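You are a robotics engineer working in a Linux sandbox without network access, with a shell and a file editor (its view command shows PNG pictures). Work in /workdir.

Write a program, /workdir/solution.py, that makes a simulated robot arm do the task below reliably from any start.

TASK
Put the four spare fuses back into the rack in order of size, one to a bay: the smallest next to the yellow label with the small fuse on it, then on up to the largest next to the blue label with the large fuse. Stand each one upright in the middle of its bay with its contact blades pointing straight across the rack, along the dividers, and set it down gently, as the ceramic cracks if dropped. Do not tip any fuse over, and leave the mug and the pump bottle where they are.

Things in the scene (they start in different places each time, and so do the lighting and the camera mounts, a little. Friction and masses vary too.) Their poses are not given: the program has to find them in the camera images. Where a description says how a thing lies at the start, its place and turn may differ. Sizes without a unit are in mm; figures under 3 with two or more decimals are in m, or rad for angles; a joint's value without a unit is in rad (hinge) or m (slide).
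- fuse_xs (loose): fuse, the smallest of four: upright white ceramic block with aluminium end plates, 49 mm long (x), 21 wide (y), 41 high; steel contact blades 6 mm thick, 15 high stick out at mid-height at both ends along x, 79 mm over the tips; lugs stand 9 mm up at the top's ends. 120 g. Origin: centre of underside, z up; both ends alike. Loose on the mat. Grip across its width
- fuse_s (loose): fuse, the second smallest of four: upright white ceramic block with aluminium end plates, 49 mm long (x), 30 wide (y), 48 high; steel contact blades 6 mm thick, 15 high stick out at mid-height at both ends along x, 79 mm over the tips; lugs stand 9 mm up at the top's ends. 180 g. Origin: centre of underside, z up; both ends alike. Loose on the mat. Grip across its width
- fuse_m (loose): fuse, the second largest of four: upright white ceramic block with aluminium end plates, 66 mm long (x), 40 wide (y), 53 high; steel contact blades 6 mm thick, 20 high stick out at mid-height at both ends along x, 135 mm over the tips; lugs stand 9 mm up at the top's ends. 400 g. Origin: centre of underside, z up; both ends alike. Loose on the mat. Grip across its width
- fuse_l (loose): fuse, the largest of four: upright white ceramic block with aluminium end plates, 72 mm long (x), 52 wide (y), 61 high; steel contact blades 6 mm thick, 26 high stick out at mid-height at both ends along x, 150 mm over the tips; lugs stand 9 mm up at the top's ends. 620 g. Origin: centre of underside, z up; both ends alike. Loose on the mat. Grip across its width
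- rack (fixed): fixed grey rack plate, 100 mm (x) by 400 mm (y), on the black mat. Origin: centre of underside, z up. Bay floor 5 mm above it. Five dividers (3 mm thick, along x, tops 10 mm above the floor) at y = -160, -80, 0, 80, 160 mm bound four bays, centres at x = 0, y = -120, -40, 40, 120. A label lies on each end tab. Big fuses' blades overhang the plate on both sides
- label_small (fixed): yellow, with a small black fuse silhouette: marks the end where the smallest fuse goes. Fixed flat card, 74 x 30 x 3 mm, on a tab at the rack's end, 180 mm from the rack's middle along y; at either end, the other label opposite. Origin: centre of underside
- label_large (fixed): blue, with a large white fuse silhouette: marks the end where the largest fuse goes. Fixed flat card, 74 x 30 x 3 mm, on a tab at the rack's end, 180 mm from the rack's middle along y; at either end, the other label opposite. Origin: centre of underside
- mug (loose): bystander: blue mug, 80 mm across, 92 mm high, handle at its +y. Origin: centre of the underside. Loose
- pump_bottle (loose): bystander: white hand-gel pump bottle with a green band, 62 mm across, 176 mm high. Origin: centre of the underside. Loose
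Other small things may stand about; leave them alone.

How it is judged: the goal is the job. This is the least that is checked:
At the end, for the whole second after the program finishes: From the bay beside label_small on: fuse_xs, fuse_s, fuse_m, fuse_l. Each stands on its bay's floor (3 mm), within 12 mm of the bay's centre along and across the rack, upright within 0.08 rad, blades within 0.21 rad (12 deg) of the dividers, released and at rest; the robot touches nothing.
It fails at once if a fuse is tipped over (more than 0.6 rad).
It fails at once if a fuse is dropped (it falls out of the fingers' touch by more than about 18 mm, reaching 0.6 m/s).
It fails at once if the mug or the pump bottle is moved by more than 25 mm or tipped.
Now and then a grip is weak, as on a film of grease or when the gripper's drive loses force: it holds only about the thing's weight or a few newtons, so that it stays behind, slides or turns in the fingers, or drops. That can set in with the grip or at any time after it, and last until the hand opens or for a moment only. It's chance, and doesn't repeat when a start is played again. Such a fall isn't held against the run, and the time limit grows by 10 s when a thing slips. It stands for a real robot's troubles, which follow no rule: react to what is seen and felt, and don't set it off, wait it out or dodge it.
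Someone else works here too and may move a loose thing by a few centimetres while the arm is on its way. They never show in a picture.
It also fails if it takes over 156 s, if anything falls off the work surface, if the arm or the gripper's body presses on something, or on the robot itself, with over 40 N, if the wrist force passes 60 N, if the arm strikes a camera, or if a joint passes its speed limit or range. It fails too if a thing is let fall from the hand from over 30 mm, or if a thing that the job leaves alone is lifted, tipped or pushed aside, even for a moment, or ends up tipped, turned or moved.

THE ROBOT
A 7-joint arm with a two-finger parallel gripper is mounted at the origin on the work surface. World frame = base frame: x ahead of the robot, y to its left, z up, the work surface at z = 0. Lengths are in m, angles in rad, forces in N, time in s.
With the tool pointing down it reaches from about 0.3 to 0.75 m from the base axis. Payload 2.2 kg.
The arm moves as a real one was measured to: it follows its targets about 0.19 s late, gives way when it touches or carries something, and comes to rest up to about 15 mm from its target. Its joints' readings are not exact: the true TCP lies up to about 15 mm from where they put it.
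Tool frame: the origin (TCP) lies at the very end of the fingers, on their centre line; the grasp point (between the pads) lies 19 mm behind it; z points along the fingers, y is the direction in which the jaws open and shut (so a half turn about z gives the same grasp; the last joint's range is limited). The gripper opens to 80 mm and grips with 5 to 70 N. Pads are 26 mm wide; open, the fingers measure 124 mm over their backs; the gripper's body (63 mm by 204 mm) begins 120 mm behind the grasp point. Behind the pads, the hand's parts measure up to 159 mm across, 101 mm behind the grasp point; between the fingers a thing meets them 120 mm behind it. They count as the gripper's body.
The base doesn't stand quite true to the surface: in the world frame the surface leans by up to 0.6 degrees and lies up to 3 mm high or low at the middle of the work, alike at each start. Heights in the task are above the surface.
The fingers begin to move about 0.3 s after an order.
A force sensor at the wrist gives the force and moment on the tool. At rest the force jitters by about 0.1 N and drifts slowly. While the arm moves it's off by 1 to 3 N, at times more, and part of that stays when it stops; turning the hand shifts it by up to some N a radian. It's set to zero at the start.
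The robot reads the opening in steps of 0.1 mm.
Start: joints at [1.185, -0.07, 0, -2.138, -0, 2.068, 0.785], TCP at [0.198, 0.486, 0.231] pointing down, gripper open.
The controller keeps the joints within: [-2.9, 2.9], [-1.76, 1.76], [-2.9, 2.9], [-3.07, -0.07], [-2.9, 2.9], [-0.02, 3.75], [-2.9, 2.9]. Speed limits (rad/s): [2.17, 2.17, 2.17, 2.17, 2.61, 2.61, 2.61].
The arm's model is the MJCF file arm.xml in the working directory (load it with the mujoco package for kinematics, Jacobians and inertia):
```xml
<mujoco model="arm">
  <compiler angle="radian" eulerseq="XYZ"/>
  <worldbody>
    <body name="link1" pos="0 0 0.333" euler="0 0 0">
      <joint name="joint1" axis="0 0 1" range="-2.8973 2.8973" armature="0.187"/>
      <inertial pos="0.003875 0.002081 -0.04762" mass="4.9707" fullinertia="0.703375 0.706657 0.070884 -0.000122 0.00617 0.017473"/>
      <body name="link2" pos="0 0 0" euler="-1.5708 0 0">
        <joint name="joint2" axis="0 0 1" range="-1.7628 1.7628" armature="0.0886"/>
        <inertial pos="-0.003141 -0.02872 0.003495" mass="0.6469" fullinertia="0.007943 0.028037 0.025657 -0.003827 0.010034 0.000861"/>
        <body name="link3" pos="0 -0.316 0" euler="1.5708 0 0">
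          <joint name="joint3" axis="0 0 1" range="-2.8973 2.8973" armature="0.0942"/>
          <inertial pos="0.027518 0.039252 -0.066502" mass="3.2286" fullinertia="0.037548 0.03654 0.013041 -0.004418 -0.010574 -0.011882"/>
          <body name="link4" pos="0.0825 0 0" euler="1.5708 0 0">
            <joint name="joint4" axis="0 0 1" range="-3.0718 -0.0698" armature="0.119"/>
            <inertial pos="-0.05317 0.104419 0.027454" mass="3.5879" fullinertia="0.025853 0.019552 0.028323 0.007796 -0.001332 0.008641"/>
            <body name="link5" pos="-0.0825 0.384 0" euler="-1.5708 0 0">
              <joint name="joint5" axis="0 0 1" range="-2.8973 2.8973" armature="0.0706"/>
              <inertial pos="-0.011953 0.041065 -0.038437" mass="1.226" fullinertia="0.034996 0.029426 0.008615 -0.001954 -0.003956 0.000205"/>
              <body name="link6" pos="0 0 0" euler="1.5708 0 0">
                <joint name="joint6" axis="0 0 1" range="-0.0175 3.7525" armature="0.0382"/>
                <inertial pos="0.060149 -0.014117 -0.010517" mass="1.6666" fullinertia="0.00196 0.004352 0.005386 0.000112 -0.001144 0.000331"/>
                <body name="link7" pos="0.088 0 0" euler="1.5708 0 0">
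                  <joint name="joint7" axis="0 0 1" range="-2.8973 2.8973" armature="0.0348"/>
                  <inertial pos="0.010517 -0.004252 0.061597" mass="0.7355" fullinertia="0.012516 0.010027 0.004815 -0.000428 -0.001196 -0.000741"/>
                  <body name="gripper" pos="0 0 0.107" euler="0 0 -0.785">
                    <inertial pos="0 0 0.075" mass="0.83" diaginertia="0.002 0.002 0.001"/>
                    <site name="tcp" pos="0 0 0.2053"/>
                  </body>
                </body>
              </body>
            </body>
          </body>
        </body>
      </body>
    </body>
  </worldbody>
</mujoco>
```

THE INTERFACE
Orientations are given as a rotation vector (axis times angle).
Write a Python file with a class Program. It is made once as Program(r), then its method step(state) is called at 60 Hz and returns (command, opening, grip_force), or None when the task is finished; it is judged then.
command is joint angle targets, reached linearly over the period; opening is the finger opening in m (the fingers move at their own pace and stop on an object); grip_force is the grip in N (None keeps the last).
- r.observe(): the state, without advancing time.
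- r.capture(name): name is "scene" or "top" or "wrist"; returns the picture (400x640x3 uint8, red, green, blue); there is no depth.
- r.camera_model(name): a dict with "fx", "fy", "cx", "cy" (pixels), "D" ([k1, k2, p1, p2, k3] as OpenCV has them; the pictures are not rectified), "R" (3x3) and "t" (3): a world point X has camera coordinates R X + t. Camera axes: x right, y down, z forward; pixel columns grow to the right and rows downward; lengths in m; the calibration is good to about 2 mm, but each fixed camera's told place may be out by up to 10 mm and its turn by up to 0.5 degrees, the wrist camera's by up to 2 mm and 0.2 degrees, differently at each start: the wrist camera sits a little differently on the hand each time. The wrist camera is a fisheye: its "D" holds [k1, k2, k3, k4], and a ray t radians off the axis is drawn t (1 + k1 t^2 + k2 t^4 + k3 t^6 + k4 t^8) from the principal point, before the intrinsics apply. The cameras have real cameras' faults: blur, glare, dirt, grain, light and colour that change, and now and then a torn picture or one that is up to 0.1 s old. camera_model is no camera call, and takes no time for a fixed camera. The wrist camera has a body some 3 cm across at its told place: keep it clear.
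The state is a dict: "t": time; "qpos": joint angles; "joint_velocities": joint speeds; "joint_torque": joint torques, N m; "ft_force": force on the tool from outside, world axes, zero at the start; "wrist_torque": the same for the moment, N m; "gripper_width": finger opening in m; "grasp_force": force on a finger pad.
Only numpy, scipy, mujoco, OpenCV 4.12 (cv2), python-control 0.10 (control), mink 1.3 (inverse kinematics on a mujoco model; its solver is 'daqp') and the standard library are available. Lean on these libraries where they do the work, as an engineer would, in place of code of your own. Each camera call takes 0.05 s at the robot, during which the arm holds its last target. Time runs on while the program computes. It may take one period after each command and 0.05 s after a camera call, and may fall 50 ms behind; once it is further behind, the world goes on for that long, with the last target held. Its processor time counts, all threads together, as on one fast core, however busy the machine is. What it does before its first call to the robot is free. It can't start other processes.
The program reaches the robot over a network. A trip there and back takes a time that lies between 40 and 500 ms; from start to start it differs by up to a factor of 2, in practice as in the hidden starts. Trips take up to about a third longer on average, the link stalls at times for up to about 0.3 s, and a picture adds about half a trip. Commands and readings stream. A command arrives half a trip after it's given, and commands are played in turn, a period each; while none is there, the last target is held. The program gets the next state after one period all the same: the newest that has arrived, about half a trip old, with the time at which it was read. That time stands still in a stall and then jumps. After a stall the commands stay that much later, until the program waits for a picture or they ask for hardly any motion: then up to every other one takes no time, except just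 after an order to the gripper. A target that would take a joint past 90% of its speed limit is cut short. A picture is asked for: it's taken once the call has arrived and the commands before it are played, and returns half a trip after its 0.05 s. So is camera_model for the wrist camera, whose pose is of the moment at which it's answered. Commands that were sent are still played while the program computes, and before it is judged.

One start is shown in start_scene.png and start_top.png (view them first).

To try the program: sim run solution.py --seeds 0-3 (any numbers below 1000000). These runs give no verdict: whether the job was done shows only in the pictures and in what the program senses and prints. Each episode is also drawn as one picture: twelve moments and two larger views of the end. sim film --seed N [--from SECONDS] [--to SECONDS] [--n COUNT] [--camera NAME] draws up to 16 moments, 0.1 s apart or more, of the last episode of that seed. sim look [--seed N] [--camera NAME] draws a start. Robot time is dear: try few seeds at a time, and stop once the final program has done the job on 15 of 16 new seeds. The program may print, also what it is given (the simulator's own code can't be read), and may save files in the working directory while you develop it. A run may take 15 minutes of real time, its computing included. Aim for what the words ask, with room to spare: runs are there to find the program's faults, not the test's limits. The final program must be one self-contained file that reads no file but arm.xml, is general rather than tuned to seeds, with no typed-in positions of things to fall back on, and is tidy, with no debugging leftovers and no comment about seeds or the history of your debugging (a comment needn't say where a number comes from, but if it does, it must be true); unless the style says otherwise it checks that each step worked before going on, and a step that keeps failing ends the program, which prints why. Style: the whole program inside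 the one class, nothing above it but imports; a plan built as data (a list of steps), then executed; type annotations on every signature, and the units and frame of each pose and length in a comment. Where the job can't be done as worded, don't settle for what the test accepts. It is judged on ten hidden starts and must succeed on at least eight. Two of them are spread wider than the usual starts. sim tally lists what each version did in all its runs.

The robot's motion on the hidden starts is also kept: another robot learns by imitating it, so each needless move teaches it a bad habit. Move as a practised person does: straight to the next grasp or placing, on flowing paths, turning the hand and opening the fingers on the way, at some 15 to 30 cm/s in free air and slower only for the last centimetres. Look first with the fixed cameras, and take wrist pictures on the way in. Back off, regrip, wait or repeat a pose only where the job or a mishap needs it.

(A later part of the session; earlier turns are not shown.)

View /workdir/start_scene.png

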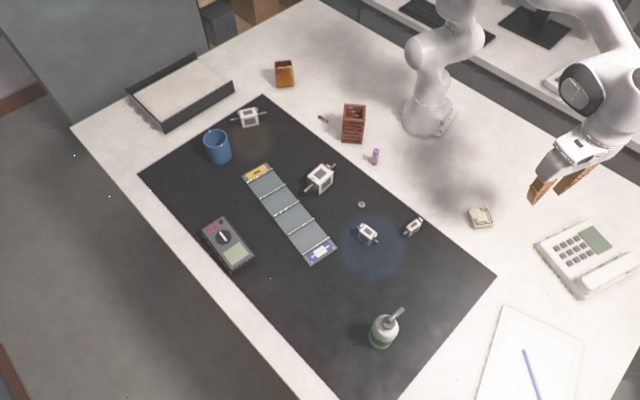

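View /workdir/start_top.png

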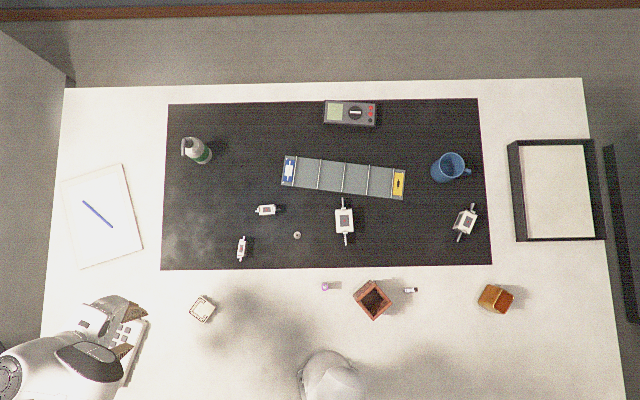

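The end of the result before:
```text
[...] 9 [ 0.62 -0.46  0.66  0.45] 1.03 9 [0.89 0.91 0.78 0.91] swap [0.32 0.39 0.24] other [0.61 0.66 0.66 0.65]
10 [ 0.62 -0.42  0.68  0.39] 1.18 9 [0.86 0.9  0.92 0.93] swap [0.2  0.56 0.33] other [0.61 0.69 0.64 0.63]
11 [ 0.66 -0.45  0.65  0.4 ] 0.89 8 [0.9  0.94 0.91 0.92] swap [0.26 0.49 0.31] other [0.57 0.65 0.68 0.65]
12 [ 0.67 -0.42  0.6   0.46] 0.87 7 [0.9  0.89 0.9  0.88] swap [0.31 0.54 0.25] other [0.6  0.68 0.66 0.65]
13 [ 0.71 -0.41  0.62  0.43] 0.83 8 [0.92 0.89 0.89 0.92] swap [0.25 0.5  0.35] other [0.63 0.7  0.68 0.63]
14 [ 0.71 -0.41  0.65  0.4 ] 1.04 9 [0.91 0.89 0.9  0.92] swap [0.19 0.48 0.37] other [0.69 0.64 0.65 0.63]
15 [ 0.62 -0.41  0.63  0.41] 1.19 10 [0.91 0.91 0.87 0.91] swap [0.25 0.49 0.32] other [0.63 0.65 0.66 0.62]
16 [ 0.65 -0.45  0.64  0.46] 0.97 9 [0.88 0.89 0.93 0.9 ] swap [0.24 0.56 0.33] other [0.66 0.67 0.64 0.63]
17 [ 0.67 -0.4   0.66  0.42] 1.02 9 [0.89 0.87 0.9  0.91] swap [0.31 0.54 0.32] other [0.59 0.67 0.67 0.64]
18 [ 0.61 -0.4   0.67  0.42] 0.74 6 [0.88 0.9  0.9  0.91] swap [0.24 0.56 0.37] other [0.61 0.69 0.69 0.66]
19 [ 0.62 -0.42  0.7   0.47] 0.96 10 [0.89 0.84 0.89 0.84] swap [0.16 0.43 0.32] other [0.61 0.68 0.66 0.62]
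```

```bash
cd /workdir; cat > dev/tail.txt <<'E'

import pickle, time
Base = Program
class Program(Base):
    def __init__(s, r):
        s.log=[]; s.pics=[]; s.notes=[]
        np.set_printoptions(precision=4,suppress=True,linewidth=200)
        Base.__init__(s, r)
    def note(s,*a):
        s.notes.append(f"{s.state['t']:.2f} "+' '.join(str(x) for x in a))
    def _snap(s): return dict(t=s.state['t'],rack=s.rack.copy(),fuses={k:v.copy() for k,v in s.fuses.items()},held=s.held,in_hand=s.in_hand.copy(),placed=set(s.placed),hand=s._hand(),target=s.target.copy(),doubt=s.doubt)
    def _wrist_view(s):
        t=s.state['t']; v=Base._wrist_view(s); s.pics.append((tuple(v),s._snap()))
        s.note('PIC',round(s.state['t']-t,2),'err',(s._hand()-s.target),'v',np.abs(s.state['joint_velocities']).max().round(3)); return v
    def _fixed_view(s,c):
        v=Base._fixed_view(s,c); s.pics.append((tuple(v),c)); return v
    def _pick(s,n):
        s.note('PICK',n); yield from Base._pick(s,n)
        s.note('gripped',n,s.state['gripper_width'],round(s.state['grasp_force'],1),'err',s._hand()-s.target,'inhand',s._pose(s.in_hand),'F',s.state['ft_force'])
    def _lower(s,goal):
        yield from Base._lower(s,goal); s.note('down: hand-goal',s._hand()-goal,'F',s.state['ft_force'])
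    def _choose_grasp(s,n):
        g=Base._choose_grasp(s,n); s.note('grasp',n,*g); return g
    def step(s,st):
        t=time.process_time(); o=Base.step(s,st)
        if o is None:
            k=f"{s.pics[0][0][1]['t'][0]:.4f}"; print('log',k)
            pickle.dump((s.log,s.pics,s.notes),open(f'/workdir/data/r_{k}.pkl','wb')); open(f'/workdir/data/r_{k}.txt','w').write('\n'.join(s.notes)+'\n')
        else: s.log.append((st,o,s.target.copy(),s._hand(),time.process_time()-t))
        return o
E
cat > dev/go.sh <<'E'
cd /workdir; cat solution.py dev/tail.txt > dev/logged.py; sim run dev/logged.py --seeds $1
E
time bash dev/go.sh 0-1; cat data/r_*.txt
```

```text
seed 0: ran (42.83 s, 0.42 s of it while the program computed)
  peaks (forces smoothed over 0.04 s; joint_speed as a share of its limit): {'wrist_N': 13.42, 'joint_speed': 0.64}
  printed:
    fuse_s is off its place and will be set again
    fuse_l is off its place and will be set again
    35.1 s: place fuse_xs: it did not come down in the middle of the bay's floor
    37.3 s: place fuse_xs: it did not come down in the middle of the bay's floor
    39.4 s: place fuse_xs: it did not come down in the middle of the bay's floor
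    41.4 s: place fuse_xs: it did not come down in the middle of the bay's floor
    stopped: place fuse_xs keeps failing: it did not come down in the middle of the bay's floor
    log -0.0113
seed 1: ran (73.71 s, 1.18 s of it while the program computed)
  peaks (forces smoothed over 0.04 s; joint_speed as a share of its limit): {'wrist_N': 12.66, 'joint_speed': 0.67}
  printed:
    3.1 s: pick fuse_m: it is not to be seen standing near where it was
    fuse_m is off its place and will be set again
    fuse_xs is off its place and will be set again
    48.4 s: place fuse_xs: it slipped out of the fingers
    fuse_l is off its place and will be set again
    fuse_l: -1.6 mm across, +0.7 mm along, +1.0 deg
    fuse_m: -1.5 mm across, +1.3 mm along, +0.9 deg
    fuse_s: -3.0 mm across, +0.9 mm along, +1.0 deg
    62.9 s: check rack: cannot make out fuse_xs in the rack
    fuse_l: -2.3 mm across, +0.6 mm along, +1.0 deg
    fuse_m: -2.4 mm across, +1.4 mm along, +0.9 deg
    fuse_s: -2.8 mm across, +0.8 mm along, +0.8 deg
    fuse_xs: -4.4 mm across, +12.3 mm along, +0.6 deg
    fuse_xs is off its place and will be set again
    fuse_l: +0.1 mm across, +6.9 mm along, +1.1 deg
    fuse_m: -1.0 mm across, +3.2 mm along, +0.6 deg
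    fuse_s: -1.6 mm across, +1.0 mm along, -0.4 deg
    fuse_xs: -0.5 mm across, +2.8 mm along, +0.4 deg
    done: the four fuses stand in their bays
    log 0.0138
seed 0 drawn, picture: /workdir/pics/film_23_0.png
seed 1 drawn, picture: /workdir/pics/film_23_1.png
2 run
0.07 PICK fuse_l
0.07 grasp fuse_l [0.384  0.285  0.02   0.     0.     0.6283] 0.08
2.75 PIC 0.23 err [ 0.0018 -0.0037 -0.0023  0.0002  0.0033  0.0023] v 0.009
2.75 locate fuse_l 0.77 0.96 1.0 [ 0.001  -0.0025  0.0063  0.0015 -0.0071 -0.001 ]
2.75 grasp fuse_l [0.3848 0.2823 0.0263 0.     0.     0.6273] 0.08
4.53 gripped fuse_l 0.050176 45.1 err [-0.0014 -0.001  -0.0021 -0.0003  0.0013  0.0065] inhand [ 0.002   0.     -0.0179  0.     -0.0084  0.    ] F [ 1.1111 -1.1752  1.1371]
7.89 PIC 0.23 err [-0.0036 -0.0013 -0.007   0.0011  0.0043 -0.0012] v 0.015
7.89 rack 0.83 [-0.0028 -0.0064  0.0038 -0.0125 -0.0051  0.0197]
7.89 locate fuse_l 0.53 0.87 1.0 [-0.0037  0.0004  0.0008 -0.0001  0.0379 -0.0052]
7.89 inhand [ 0.002   0.     -0.0179  0.     -0.0084  0.    ] [-0.0017 -0.0002 -0.0171 -0.0001  0.0294 -0.0053]
9.30 down: hand-goal [ 0.0009  0.001  -0.002   0.0002 -0.0026 -0.0025] F [ 0.6337 -1.6621 -1.704 ]
9.91 PICK fuse_s
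9.91 grasp fuse_s [ 0.5312 -0.1414  0.0271  0.      0.      0.2793] 0.07
11.70 PIC 0.21 err [ 0.0006  0.0023 -0.0014  0.0011  0.0017 -0.0022] v 0.018
11.70 locate fuse_s 0.69 0.99 1.0 [ 0.0012 -0.0017 -0.0019  0.0002 -0.0089 -0.0271]
11.70 locate fuse_xs 0.37 0.88 1.0 [-0.0027  0.0003 -0.0086  0.0001  0.0053  0.0525]
11.70 grasp fuse_s [ 0.5321 -0.1432  0.0252  0.      0.      0.2522] 0.07
13.62 gripped fuse_s 0.028159999999999998 45.0 err [-0.0004  0.0024 -0.0026  0.0001 -0.      0.0013] inhand [ 0.0001  0.     -0.0144  0.     -0.0089  0.    ] F [ 0.8241 -1.572   1.7523]
15.38 PIC 0.22 err [-0.0016  0.0033 -0.004  -0.0003  0.002   0.0032] v 0.015
15.38 rack 0.79 [ 0.0062 -0.0047  0.0119  0.0044 -0.0054 -0.0009]
15.38 locate fuse_s 0.59 0.69 1.0 [-0.0064  0.0024  0.0091  0.0007  0.2825 -0.063 ]
15.38 locate fuse_s 0.34 0.56 0.75 [-0.025  -0.0052  0.0014 -0.0003 -0.0902  0.2711]
15.38 inhand [ 0.0001  0.     -0.0144  0.     -0.0089  0.    ] [-0.0066  0.0016 -0.0054  0.0014  0.2737 -0.0627]
15.38 locate fuse_l 0.59 0.92 1.0 [-0.0023  0.0031 -0.0116  0.0025 -0.0093 -0.0081]
16.78 down: hand-goal [ 0.0024  0.0009  0.0007  0.0053 -0.0024 -0.0077] F [ 0.824  -1.7259  3.0532]
17.40 PICK fuse_m
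17.40 grasp fuse_m [ 0.3784 -0.467   0.04    0.      0.     -0.7679] 0.08
20.57 PIC 0.26 err [-0.0042  0.0007 -0.0032 -0.0014  0.0025  0.0031] v 0.007
20.57 locate fuse_m 0.69 0.94 1.0 [-0.0063  0.0042 -0.0113 -0.0005  0.0008  0.0742]
20.57 grasp fuse_m [ 0.372  -0.4627  0.0287  0.      0.     -0.6937] 0.08
22.62 gripped fuse_m 0.038144 44.9 err [-0.0008  0.0012 -0.0026 -0.0013  0.0012 -0.001 ] inhand [ 0.0014  0.     -0.0154  0.     -0.0019  0.    ] F [ 0.734  -2.3802  2.0535]
25.57 PIC 0.38 err [-0.0025  0.0042 -0.0049 -0.0001  0.003  -0.005 ] v 0.013
25.57 rack 0.79 [-0.005   0.0016 -0.0113 -0.0027  0.0032 -0.0009]
25.57 locate fuse_m 0.52 0.82 1.0 [-0.0012  0.0002 -0.0004  0.0002 -0.0098 -0.0014]
25.57 inhand [ 0.0014  0.     -0.0154  0.     -0.0019  0.    ] [ 0.0002  0.     -0.0158  0.0002 -0.0117 -0.0014]
25.57 locate fuse_l 0.36 0.24 0.48 [-0.0329  0.0279 -0.0041  0.0013  0.0071 -0.1462]
25.57 locate fuse_l 0.63 0.22 1.0 [ 0.0081 -0.0161  0.0065 -0.0015 -0.0099  0.2449]
25.57 locate fuse_s 0.48 0.88 1.0 [ 0.01   -0.0097 -0.0001 -0.0001 -0.0004 -0.0193]
27.28 down: hand-goal [ 0.0009  0.0027 -0.0015 -0.0007 -0.002  -0.0045] F [ 1.0255 -1.6187  0.5373]
28.00 PICK fuse_xs
28.00 grasp fuse_xs [ 0.5296 -0.0089  0.0171  0.      0.     -0.9249] 0.061
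30.15 PIC 0.35 err [-0.0009  0.0034 -0.0013 -0.0046  0.0023  0.0073] v 0.038
30.15 locate fuse_xs 0.57 0.87 1.0 [ 0.0022  0.0062  0.0027 -0.      0.0011 -0.0064]
30.15 locate fuse_s 0.73 0.99 1.0 [ 0.0031  0.0059  0.0013  0.0005 -0.0017  0.0433]
30.15 grasp fuse_xs [ 0.5319 -0.0029  0.0198  0.      0.     -0.9314] 0.061
32.03 gripped fuse_xs 0.018944 44.4 err [-0.002  -0.0014 -0.0029 -0.0023  0.0009 -0.0004] inhand [ 0.0002  0.     -0.0121  0.     -0.002   0.    ] F [ 0.7218 -3.8725  0.7532]
33.95 PIC 0.23 err [-0.0023 -0.0016 -0.004  -0.0016  0.0026 -0.0045] v 0.018
33.95 rack 0.78 [ 0.0027  0.0061 -0.0069  0.0014  0.0047  0.0055]
33.95 locate fuse_xs 0.56 0.78 1.0 [-0.0025  0.0005  0.0129  0.0001  0.2471 -0.0194]
33.95 inhand [ 0.0002  0.     -0.0121  0.     -0.002   0.    ] [-0.0024  0.0002  0.0008  0.0003  0.2451 -0.019 ]
33.95 locate fuse_l 0.68 0.69 1.0 [ 0.0115  0.0316  0.005   0.      0.0784 -0.1153]
33.95 locate fuse_l 0.55 0.61 1.0 [-0.0058 -0.0303  0.001   0.      0.0133 -0.0214]
33.95 locate fuse_m 0.6 0.85 1.0 [-0.0002 -0.0095  0.0039  0.0042  0.0035 -0.0146]
35.15 down: hand-goal [ 0.0083 -0.0003  0.0205  0.0051 -0.0122 -0.0033] F [ 0.142  -2.6765 10.6278]
36.34 PIC 0.34 err [ 0.0018 -0.002  -0.0014 -0.0041  0.0005  0.0004] v 0.021
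36.34 rack 0.69 [-0.0014  0.0017  0.0017  0.0083 -0.0045  0.001 ]
36.34 locate fuse_xs 0.59 0.72 0.81 [-0.0022  0.0001  0.002   0.0001  0.059  -0.0176]
36.34 locate fuse_xs 0.4 0.74 0.81 [-0.0029  0.0002  0.0014 -0.      0.0742 -0.0178]
36.34 inhand [-0.0024  0.0002  0.0008  0.      0.2451  0.    ] [-0.0049 -0.      0.0028 -0.0045  0.3193 -0.0184]
36.34 locate fuse_m 0.82 0.93 1.0 [ 0.0023  0.0056  0.0038 -0.0009 -0.0162  0.0115]
37.32 down: hand-goal [ 0.003  -0.0009  0.018   0.0041 -0.0109 -0.0029] F [ 0.1407 -2.3544  8.405 ]
38.41 PIC 0.25 err [ 0.0009 -0.002   0.0001 -0.0035 -0.0031  0.0005] v 0.006
38.41 rack 0.77 [ 0.0017  0.0016 -0.0004 -0.0115  0.0048 -0.001 ]
38.41 locate fuse_xs 0.63 0.76 1.0 [-0.003   0.0002 -0.0004  0.0002  0.0734 -0.0321]
38.41 inhand [-0.0024  0.0002  0.0008  0.      0.2451  0.    ] [-0.0054  0.      0.0011 -0.0081  0.3185 -0.0334]
38.41 locate fuse_m 0.78 0.91 1.0 [-0.0004 -0.0027  0.0002 -0.0011 -0.0112  0.0138]
39.38 down: hand-goal [ 0.0021 -0.0009  0.0198  0.0041 -0.0095 -0.0028] F [ 0.1682 -1.734   8.6347]
40.52 PIC 0.3 err [ 0.001  -0.002  -0.     -0.0035 -0.0032  0.0005] v 0.007
40.52 rack 0.7 [ 0.0002  0.0008 -0.0005 -0.011  -0.001  -0.0006]
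40.52 locate fuse_xs 0.62 0.76 0.96 [-0.0014  0.      0.0001  0.0001  0.0378 -0.0292]
40.52 inhand [-0.0024  0.0002  0.0008  0.      0.2451  0.    ] [-0.0037  0.      0.0012 -0.0073  0.2829 -0.0303]
40.52 locate fuse_m 0.81 0.87 1.0 [ 0.     -0.0006  0.0009  0.001  -0.0019  0.0022]
41.39 down: hand-goal [ 0.0039 -0.001   0.0216  0.0042 -0.0128 -0.0026] F [ 0.4487 -1.9991  9.2975]
0.07 PICK fuse_m
0.07 grasp fuse_m [0.4814 0.4495 0.0184 0.     0.2    1.9548] 0.08
2.82 PIC 0.23 err [-0.0005 -0.0028 -0.0055  0.0035 -0.0098 -0.0132] v 0.023
2.82 locate fuse_m 0.54 0.99 0.74 [ 0.0162 -0.0126  0.0119 -0.0031  0.0071 -0.021 ]
2.82 locate fuse_m 0.85 0.99 0.74 [ 0.0163 -0.0127  0.0119 -0.0031  0.0083 -0.021 ]
2.82 locate fuse_m 0.53 1.0 0.74 [ 0.0162 -0.0126  0.012  -0.0029  0.0082 -0.0209]
2.82 locate fuse_m 0.77 0.99 0.74 [ 0.0162 -0.0126  0.0119 -0.0031  0.0064 -0.0215]
3.11 PIC 0.29 err [ 0.0008 -0.0014 -0.0038 -0.0002 -0.0116 -0.0133] v 0.002
3.11 locate fuse_m 0.54 1.0 0.71 [ 0.0163 -0.013   0.0117 -0.0019  0.0093 -0.0183]
3.11 locate fuse_m 0.85 1.0 0.71 [ 0.0164 -0.0131  0.0115 -0.0018  0.0105 -0.0185]
3.11 locate fuse_m 0.52 1.0 0.71 [ 0.0163 -0.0131  0.0116 -0.0017  0.0103 -0.0189]
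3.11 locate fuse_m 0.77 1.0 0.71 [ 0.0163 -0.013   0.0116 -0.0015  0.0097 -0.0181]
3.11 PICK fuse_m
3.11 grasp fuse_m [0.4814 0.4495 0.0184 0.     0.2    1.9548] 0.08
4.01 PIC 0.21 err [ 0.0008 -0.0014 -0.0038 -0.0002 -0.0116 -0.0133] v 0.003
4.01 locate fuse_m 0.54 1.0 0.76 [ 0.0159 -0.0127  0.0119 -0.002   0.0049 -0.0237]
4.01 grasp fuse_m [0.4984 0.4335 0.0314 0.     0.4    1.9311] 0.08
5.97 gripped fuse_m 0.038272 44.8 err [-0.0019  0.0004 -0.0027 -0.0029 -0.0134 -0.0036] inhand [ 0.012   0.     -0.0133  0.     -0.3818  0.    ] F [0.2426 1.6228 0.6423]
9.09 PIC 0.25 err [-0.0016 -0.0056 -0.0045 -0.0103 -0.0009 -0.0005] v 0.03
9.09 rack 0.89 [ 0.0152 -0.0161 -0.0035 -0.0223 -0.0067  0.0141]
9.09 locate fuse_m 0.45 0.87 0.76 [-0.0031  0.0013 -0.0032 -0.0025  0.0308 -0.0029]
9.09 inhand [ 0.012   0.     -0.0133  0.     -0.3818  0.    ] [ 0.0105  0.0018 -0.0173 -0.0015 -0.3509 -0.0028]
10.38 down: hand-goal [-0.0003  0.0006  0.0021 -0.0018 -0.0077 -0.0062] F [-0.7636  0.36    0.2832]
10.94 PICK fuse_xs
10.94 grasp fuse_xs [ 0.5222 -0.2021  0.0284  0.      0.      1.4661] 0.061
13.39 PIC 0.23 err [-0.0018 -0.0044 -0.0008  0.0028  0.0083 -0.002 ] v 0.014
13.39 locate fuse_xs 0.71 0.99 0.92 [-0.0052 -0.005   0.0019  0.     -0.0056  0.0253]
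13.39 grasp fuse_xs [ 0.517  -0.2073  0.0253  0.      0.      1.4914] 0.061
15.24 gripped fuse_xs 0.018944 45.0 err [-0.0004  0.0007 -0.0025  0.0004  0.0069  0.0033] inhand [-0.0004  0.     -0.0125  0.     -0.0125  0.    ] F [1.1249 0.5125 1.0701]
17.63 PIC 0.25 err [-0.0027  0.0011 -0.0034 -0.0081  0.0025  0.0082] v 0.016
17.63 rack 0.74 [ 0.0024 -0.0014  0.0032  0.0097 -0.0055 -0.004 ]
17.63 locate fuse_xs 0.58 0.86 0.58 [ 0.0049  0.0029  0.0019  0.0003 -0.0796 -0.0125]
17.63 locate fuse_xs 0.42 0.64 0.69 [-0.0264 -0.0081  0.0222  0.0001  0.2789  0.1779]
17.63 locate fuse_m 0.68 0.78 1.0 [ 0.002   0.0091  0.0019  0.0027 -0.0015 -0.0087]
18.88 down: hand-goal [-0.0006 -0.0003 -0.0001 -0.0076 -0.0023  0.0038] F [-1.913  -0.3067  2.0061]
19.45 PICK fuse_s
19.45 grasp fuse_s [0.4226 0.1356 0.0286 0.     0.     0.0698] 0.07
21.33 PIC 0.22 err [-0.001  -0.0007 -0.0004 -0.0089  0.0001  0.0053] v 0.013
21.33 locate fuse_s 0.66 1.0 0.93 [-0.0001  0.0048 -0.0011  0.0007 -0.0083 -0.0066]
21.33 grasp fuse_s [0.4222 0.1403 0.0275 0.     0.     0.0632] 0.07
23.26 gripped fuse_s 0.027903999999999998 45.0 err [-0.0009 -0.0027 -0.0019 -0.0057 -0.0003  0.0031] inhand [ 0.0014  0.     -0.015   0.     -0.008   0.    ] F [-1.237   0.1095 -1.0449]
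25.33 PIC 0.28 err [-0.0013 -0.0046 -0.0033 -0.0077  0.0025 -0.0012] v 0.013
25.33 rack 0.76 [-0.0017 -0.0003 -0.0018 -0.0084  0.0072  0.0071]
25.33 locate fuse_s 0.43 0.82 0.61 [-0.0057  0.0007 -0.0049 -0.      0.0293  0.0091]
25.33 locate fuse_s 0.46 0.85 0.61 [-0.0058  0.0007 -0.0046  0.0001  0.035   0.0084]
25.33 locate fuse_xs 0.7 0.98 1.0 [-0.0014  0.0041 -0.0112 -0.0013 -0.003  -0.0095]
26.45 down: hand-goal [ 0.     -0.0038  0.0027 -0.0074 -0.0012 -0.0006] F [-2.1273 -0.1499  1.4691]
27.02 PICK fuse_l
27.02 grasp fuse_l [ 0.3789 -0.4589  0.0299  0.      0.      1.6755] 0.08
30.17 PIC 0.22 err [-0.0051 -0.0001 -0.003   0.0075  0.0022 -0.0029] v 0.016
30.17 locate fuse_l 0.83 1.0 1.0 [-0.0084 -0.0082  0.0037 -0.0015  0.0235  0.053 ]
30.17 grasp fuse_l [ 0.3703 -0.4662  0.0336  0.      0.      1.7285] 0.08
32.06 gripped fuse_l 0.050047999999999995 45.0 err [ 0.0004  0.0013 -0.0026  0.0035  0.0028  0.002 ] inhand [-0.0021  0.     -0.0174  0.      0.0206  0.    ] F [ 1.9874  0.5528 -0.118 ]
34.78 PIC 0.24 err [-0.0021  0.003  -0.0034 -0.0051  0.0042  0.007 ] v 0.011
34.78 rack 0.73 [-0.0042 -0.0052 -0.0027  0.0087  0.0017 -0.0066]
34.78 locate fuse_l 0.53 0.9 0.78 [-0.0039  0.0012 -0.0025 -0.0004  0.0561  0.0012]
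34.78 inhand [-0.0021  0.     -0.0174  0.      0.0206  0.    ] [-0.0058  0.0018 -0.0198 -0.0004  0.0767  0.0015]
34.78 locate fuse_s 0.68 0.95 1.0 [-0.005   0.0073 -0.0069 -0.0035  0.0111  0.0099]
34.78 locate fuse_xs 0.62 0.31 0.5 [ 0.0032  0.0274 -0.0017 -0.0003  0.0045 -0.185 ]
34.78 locate fuse_xs 0.61 0.32 0.42 [0.0012 0.0195 0.0061 0.0033 0.0053 0.0067]
35.89 down: hand-goal [ 0.0004 -0.001   0.0044 -0.0078 -0.0012  0.0015] F [-2.1896  0.1863 -2.9695]
36.48 PICK fuse_m
36.48 grasp fuse_m [ 0.5986 -0.0764  0.0329  0.      0.      0.1345] 0.062
38.12 PIC 0.23 err [ 0.0004  0.004  -0.0012  0.0021  0.0011 -0.0007] v 0.012
38.12 locate fuse_m 0.74 1.0 1.0 [ 0.0012 -0.0015 -0.0002  0.0013  0.0125  0.0035]
38.12 grasp fuse_m [ 0.6002 -0.0778  0.0327  0.      0.      0.1379] 0.062
40.08 gripped fuse_m 0.038272 42.8 err [ 0.0002  0.0025 -0.0008  0.0012 -0.0004 -0.0014] inhand [-0.001   0.     -0.0172  0.      0.0129  0.    ] F [-1.964  -0.9447  0.3502]
41.42 PIC 0.24 err [-0.0007 -0.0003 -0.0018 -0.0013  0.0034 -0.0011] v 0.03
41.42 rack 0.72 [ 0.0006  0.0038 -0.0004 -0.0072 -0.0016  0.0061]
41.42 locate fuse_m 0.46 0.88 0.71 [-0.0035  0.0014 -0.0018  0.0008  0.0288 -0.0003]
41.42 locate fuse_m 0.6 0.88 0.71 [-0.0035  0.0015 -0.0017  0.0009  0.0281  0.0007]
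41.42 locate fuse_l 0.34 0.79 0.83 [ 0.0012 -0.0026 -0.002   0.0017 -0.0186  0.0128]
41.42 locate fuse_s 0.72 0.95 0.96 [ 0.0009 -0.0041  0.0013 -0.0003  0.0052 -0.0009]
41.42 locate fuse_xs 0.69 0.98 1.0 [-0.0012  0.0052 -0.0024 -0.0026  0.0059  0.0057]
42.59 down: hand-goal [-0.0007 -0.001   0.0024 -0.0026 -0.0001 -0.001 ] F [-2.1447  0.4007 -0.3619]
43.14 PICK fuse_xs
43.14 grasp fuse_xs [0.571  0.0852 0.0267 0.     0.     0.1447] 0.061
45.05 PIC 0.21 err [-0.001   0.0034 -0.0009  0.0019  0.0018  0.0002] v 0.02
45.05 locate fuse_xs 0.61 0.96 0.92 [ 0.0098 -0.0076  0.011   0.0001 -0.0044 -0.015 ]
45.05 grasp fuse_xs [0.5806 0.0775 0.0378 0.     0.     0.1297] 0.043
46.56 gripped fuse_xs 0.018816 45.2 err [-0.0027  0.0001 -0.0034  0.0017  0.0012 -0.0056] inhand [ 0.0028  0.     -0.0267  0.     -0.0056  0.    ] F [-1.9781 -0.6604  2.1527]
48.44 PICK fuse_xs
48.44 grasp fuse_xs [0.5803 0.0779 0.0378 0.     0.     0.147 ] 0.061
49.49 PIC 0.32 err [ 0.0006  0.0001  0.0008  0.0018 -0.0011 -0.0025] v 0.005
49.49 locate fuse_xs 0.66 0.96 0.96 [ 0.0017 -0.0028 -0.0058  0.     -0.0069 -0.0287]
49.49 grasp fuse_xs [0.5819 0.0751 0.032  0.     0.     0.1183] 0.043
51.16 gripped fuse_xs 0.0192 31.6 err [-0.0012  0.0012 -0.0031  0.0017  0.0016 -0.0002] inhand [ 0.0013  0.     -0.0169  0.     -0.0084  0.    ] F [-2.0451 -0.0539  0.5996]
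52.21 PIC 0.19 err [ 0.003  -0.0002  0.0029  0.0018 -0.003  -0.0058] v 0.036
52.21 rack 0.56 [ 0.0016  0.0038 -0.0036  0.0057  0.0034  0.0029]
52.21 locate fuse_xs 0.49 0.61 0.65 [ 0.0108 -0.0135 -0.0037 -0.0002 -0.1464 -0.0149]
52.21 locate fuse_xs 0.42 0.64 0.69 [-0.0251 -0.0068  0.0211  0.0001  0.1865  0.1746]
52.21 locate fuse_l 0.81 0.64 1.0 [ 0.0058 -0.0037  0.0106 -0.0144 -0.0409  0.0431]
52.21 locate fuse_l 0.68 0.64 1.0 [ 0.0058 -0.0037  0.0106 -0.0144 -0.0409  0.0431]
52.21 locate fuse_m 0.75 0.85 1.0 [ 0.0036  0.0021  0.0123 -0.0046 -0.0236  0.018 ]
52.21 locate fuse_s 0.7 0.75 1.0 [ 0.0026 -0.0064  0.0098  0.0004  0.0067 -0.0248]
53.54 down: hand-goal [ 0.0001 -0.0007  0.0053  0.0018 -0.0028 -0.0009] F [-1.5954  0.181   2.8577]
54.26 PICK fuse_l
54.26 grasp fuse_l [ 0.6155 -0.165   0.0382  0.      0.      0.2024] 0.08
56.52 PIC 0.26 err [-0.0033 -0.0019 -0.0033  0.0021  0.0007 -0.0039] v 0.006
56.52 locate fuse_l 0.75 0.99 1.0 [-0.0103 -0.0007 -0.005   0.0004  0.0292 -0.0697]
56.52 grasp fuse_l [ 0.6087 -0.1656  0.0333  0.      0.      0.1327] 0.08
58.42 gripped fuse_l 0.050176 45.0 err [-0.0007 -0.0002 -0.0031  0.0013 -0.0003 -0.0012] inhand [-0.0004  0.     -0.0169  0.      0.0295  0.    ] F [-2.1551 -0.7744  0.5455]
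59.67 PIC 0.32 err [-0.0002 -0.0023  0.0004 -0.0093  0.0048  0.0018] v 0.029
59.67 rack 0.71 [-0.0039 -0.0053  0.004  -0.0008 -0.0054 -0.004 ]
59.67 locate fuse_l 0.5 0.87 0.76 [-0.0014  0.0019  0.0017 -0.0021  0.0013  0.0034]
59.67 inhand [-0.0004  0.     -0.0169  0.      0.0295  0.    ] [-0.0015  0.0021 -0.0151 -0.002   0.0307  0.0034]
59.67 locate fuse_m 0.31 0.31 0.37 [ 0.0165  0.0331 -0.0073 -0.0023  0.0019  0.0635]
59.67 locate fuse_m 0.56 0.28 0.68 [ 0.01    0.0038 -0.0041  0.0019  0.0009 -0.1761]
59.67 locate fuse_s 0.64 0.95 1.0 [-0.0026  0.0092 -0.0098 -0.002  -0.0171  0.0296]
59.67 locate fuse_xs 0.55 0.72 0.5 [ 0.0002  0.0241 -0.0052 -0.0029 -0.0034 -0.0133]
59.67 locate fuse_xs 0.59 0.66 0.31 [ 0.0107  0.0247 -0.0044 -0.0004 -0.0094 -0.0178]
60.90 down: hand-goal [-0.0007 -0.0011  0.0003 -0.0094  0.0034  0.0033] F [-2.063   0.0462 -2.8707]
62.94 PIC 0.22 err [ 0.     -0.001   0.0032 -0.01   -0.0002  0.0033] v 0.008
62.94 rack 0.81 [ 0.0019 -0.0027  0.0033 -0.0055 -0.0018 -0.0023]
62.94 locate fuse_l 0.85 1.0 1.0 [-0.0013  0.0017  0.0029  0.0001  0.0104  0.0116]
62.94 locate fuse_m 0.66 0.92 1.0 [-0.0048 -0.     -0.014  -0.0019  0.0177 -0.0055]
62.94 locate fuse_s 0.72 0.94 1.0 [ 0.001  -0.0016  0.0004 -0.0002  0.0045 -0.    ]
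62.94 locate fuse_xs 0.69 0.26 0.0 [ 0.0024  0.0288  0.0017 -0.0006  0.0034 -0.1373]
62.94 locate fuse_xs 0.57 0.28 0.58 [-0.004   0.011   0.0042  0.0005 -0.0008  0.0304]
62.94 locate fuse_xs 0.61 0.26 0.0 [ 0.0025  0.0285  0.002  -0.0002  0.0009 -0.1097]
62.94 locate fuse_xs 0.57 0.28 0.0 [0.0034 0.0262 0.0054 0.0004 0.0021 0.1135]
63.80 PIC 0.23 err [-0.001  -0.0007 -0.0005 -0.0086  0.003   0.0033] v 0.003
63.80 rack 0.82 [ 0.0004 -0.0002 -0.0029  0.0011  0.0056 -0.0007]
63.80 locate fuse_l 0.84 1.0 1.0 [-0.0007 -0.0002 -0.0007 -0.001   0.0086 -0.0005]
63.80 locate fuse_m 0.77 0.92 1.0 [-0.0008 -0.     -0.0003 -0.0011  0.0161  0.0004]
63.80 locate fuse_s 0.75 0.95 1.0 [ 0.0003 -0.0001  0.0003 -0.0011  0.0002 -0.0044]
63.80 locate fuse_xs 0.67 0.27 0.15 [ 0.0032  0.0332 -0.0044 -0.0006 -0.0023 -0.319 ]
63.80 locate fuse_xs 0.55 0.43 0.96 [-0.0052  0.0168 -0.0098 -0.0007 -0.0044  0.0061]
63.80 locate fuse_xs 0.6 0.84 1.0 [-0.0055  0.0124 -0.0148 -0.004  -0.0037  0.0043]
63.80 PICK fuse_xs
63.80 grasp fuse_xs [0.5677 0.0834 0.0276 0.     0.     0.1574] 0.061
65.82 PIC 0.22 err [-0.0012  0.0035 -0.0023  0.0028  0.0024 -0.0007] v 0.007
65.82 locate fuse_xs 0.6 0.95 0.92 [ 0.0072 -0.0044  0.012   0.0001  0.0044 -0.0254]
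65.82 grasp fuse_xs [0.5753 0.0789 0.0396 0.     0.     0.1321] 0.061
67.48 gripped fuse_xs 0.018047999999999998 45.1 err [-0.0027  0.0004 -0.0034  0.0025  0.0015 -0.0011] inhand [ 0.0026  0.     -0.028   0.      0.003   0.    ] F [-1.4464 -0.0199  0.0354]
68.53 PIC 0.22 err [ 0.0027  0.0017  0.0031  0.0026 -0.0033 -0.0039] v 0.032
68.53 rack 0.57 [0.0038 0.0065 0.0009 0.0101 0.0025 0.0033]
68.53 locate fuse_xs 0.51 0.79 0.54 [ 0.0004  0.0021  0.0034  0.0002 -0.0331 -0.038 ]
68.53 locate fuse_xs 0.4 0.66 0.69 [-0.0244 -0.0058  0.0163  0.0002  0.0625  0.1746]
68.53 locate fuse_l 0.77 0.74 1.0 [ 0.0038  0.0079  0.0104  0.     -0.0231 -0.0091]
68.53 locate fuse_l 0.7 0.74 1.0 [ 0.0038  0.0079  0.0104  0.     -0.0231 -0.0091]
68.53 locate fuse_m 0.72 0.88 1.0 [ 0.0034 -0.0003  0.0092 -0.0034 -0.0274 -0.0037]
68.53 locate fuse_s 0.72 0.77 1.0 [ 0.0009 -0.0053  0.007   0.0012  0.0063 -0.0303]
70.12 down: hand-goal [ 0.0007 -0.0005 -0.0043  0.0024 -0.002  -0.0023] F [-2.2783 -0.1943  3.5395]
72.17 PIC 0.24 err [-0.0001 -0.0003  0.0031  0.003  -0.0031 -0.0016] v 0.017
72.17 rack 0.81 [ 0.0029 -0.0049  0.0054 -0.006   0.0092 -0.0031]
72.17 locate fuse_l 0.68 0.84 1.0 [-0.0023 -0.0013 -0.0083 -0.001  -0.0099  0.0109]
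72.17 locate fuse_m 0.73 0.85 1.0 [-0.0023  0.0023 -0.0076  0.0011  0.0048 -0.0015]
72.17 locate fuse_s 0.67 0.95 0.93 [ 0.0003  0.0057 -0.0007 -0.0003 -0.011   0.0099]
72.17 locate fuse_xs 0.69 0.95 0.96 [-0.0013  0.0032 -0.0103  0.     -0.0043  0.0061]

real	4m1.274s
user	0m0.073s
sys	0m0.040s
```

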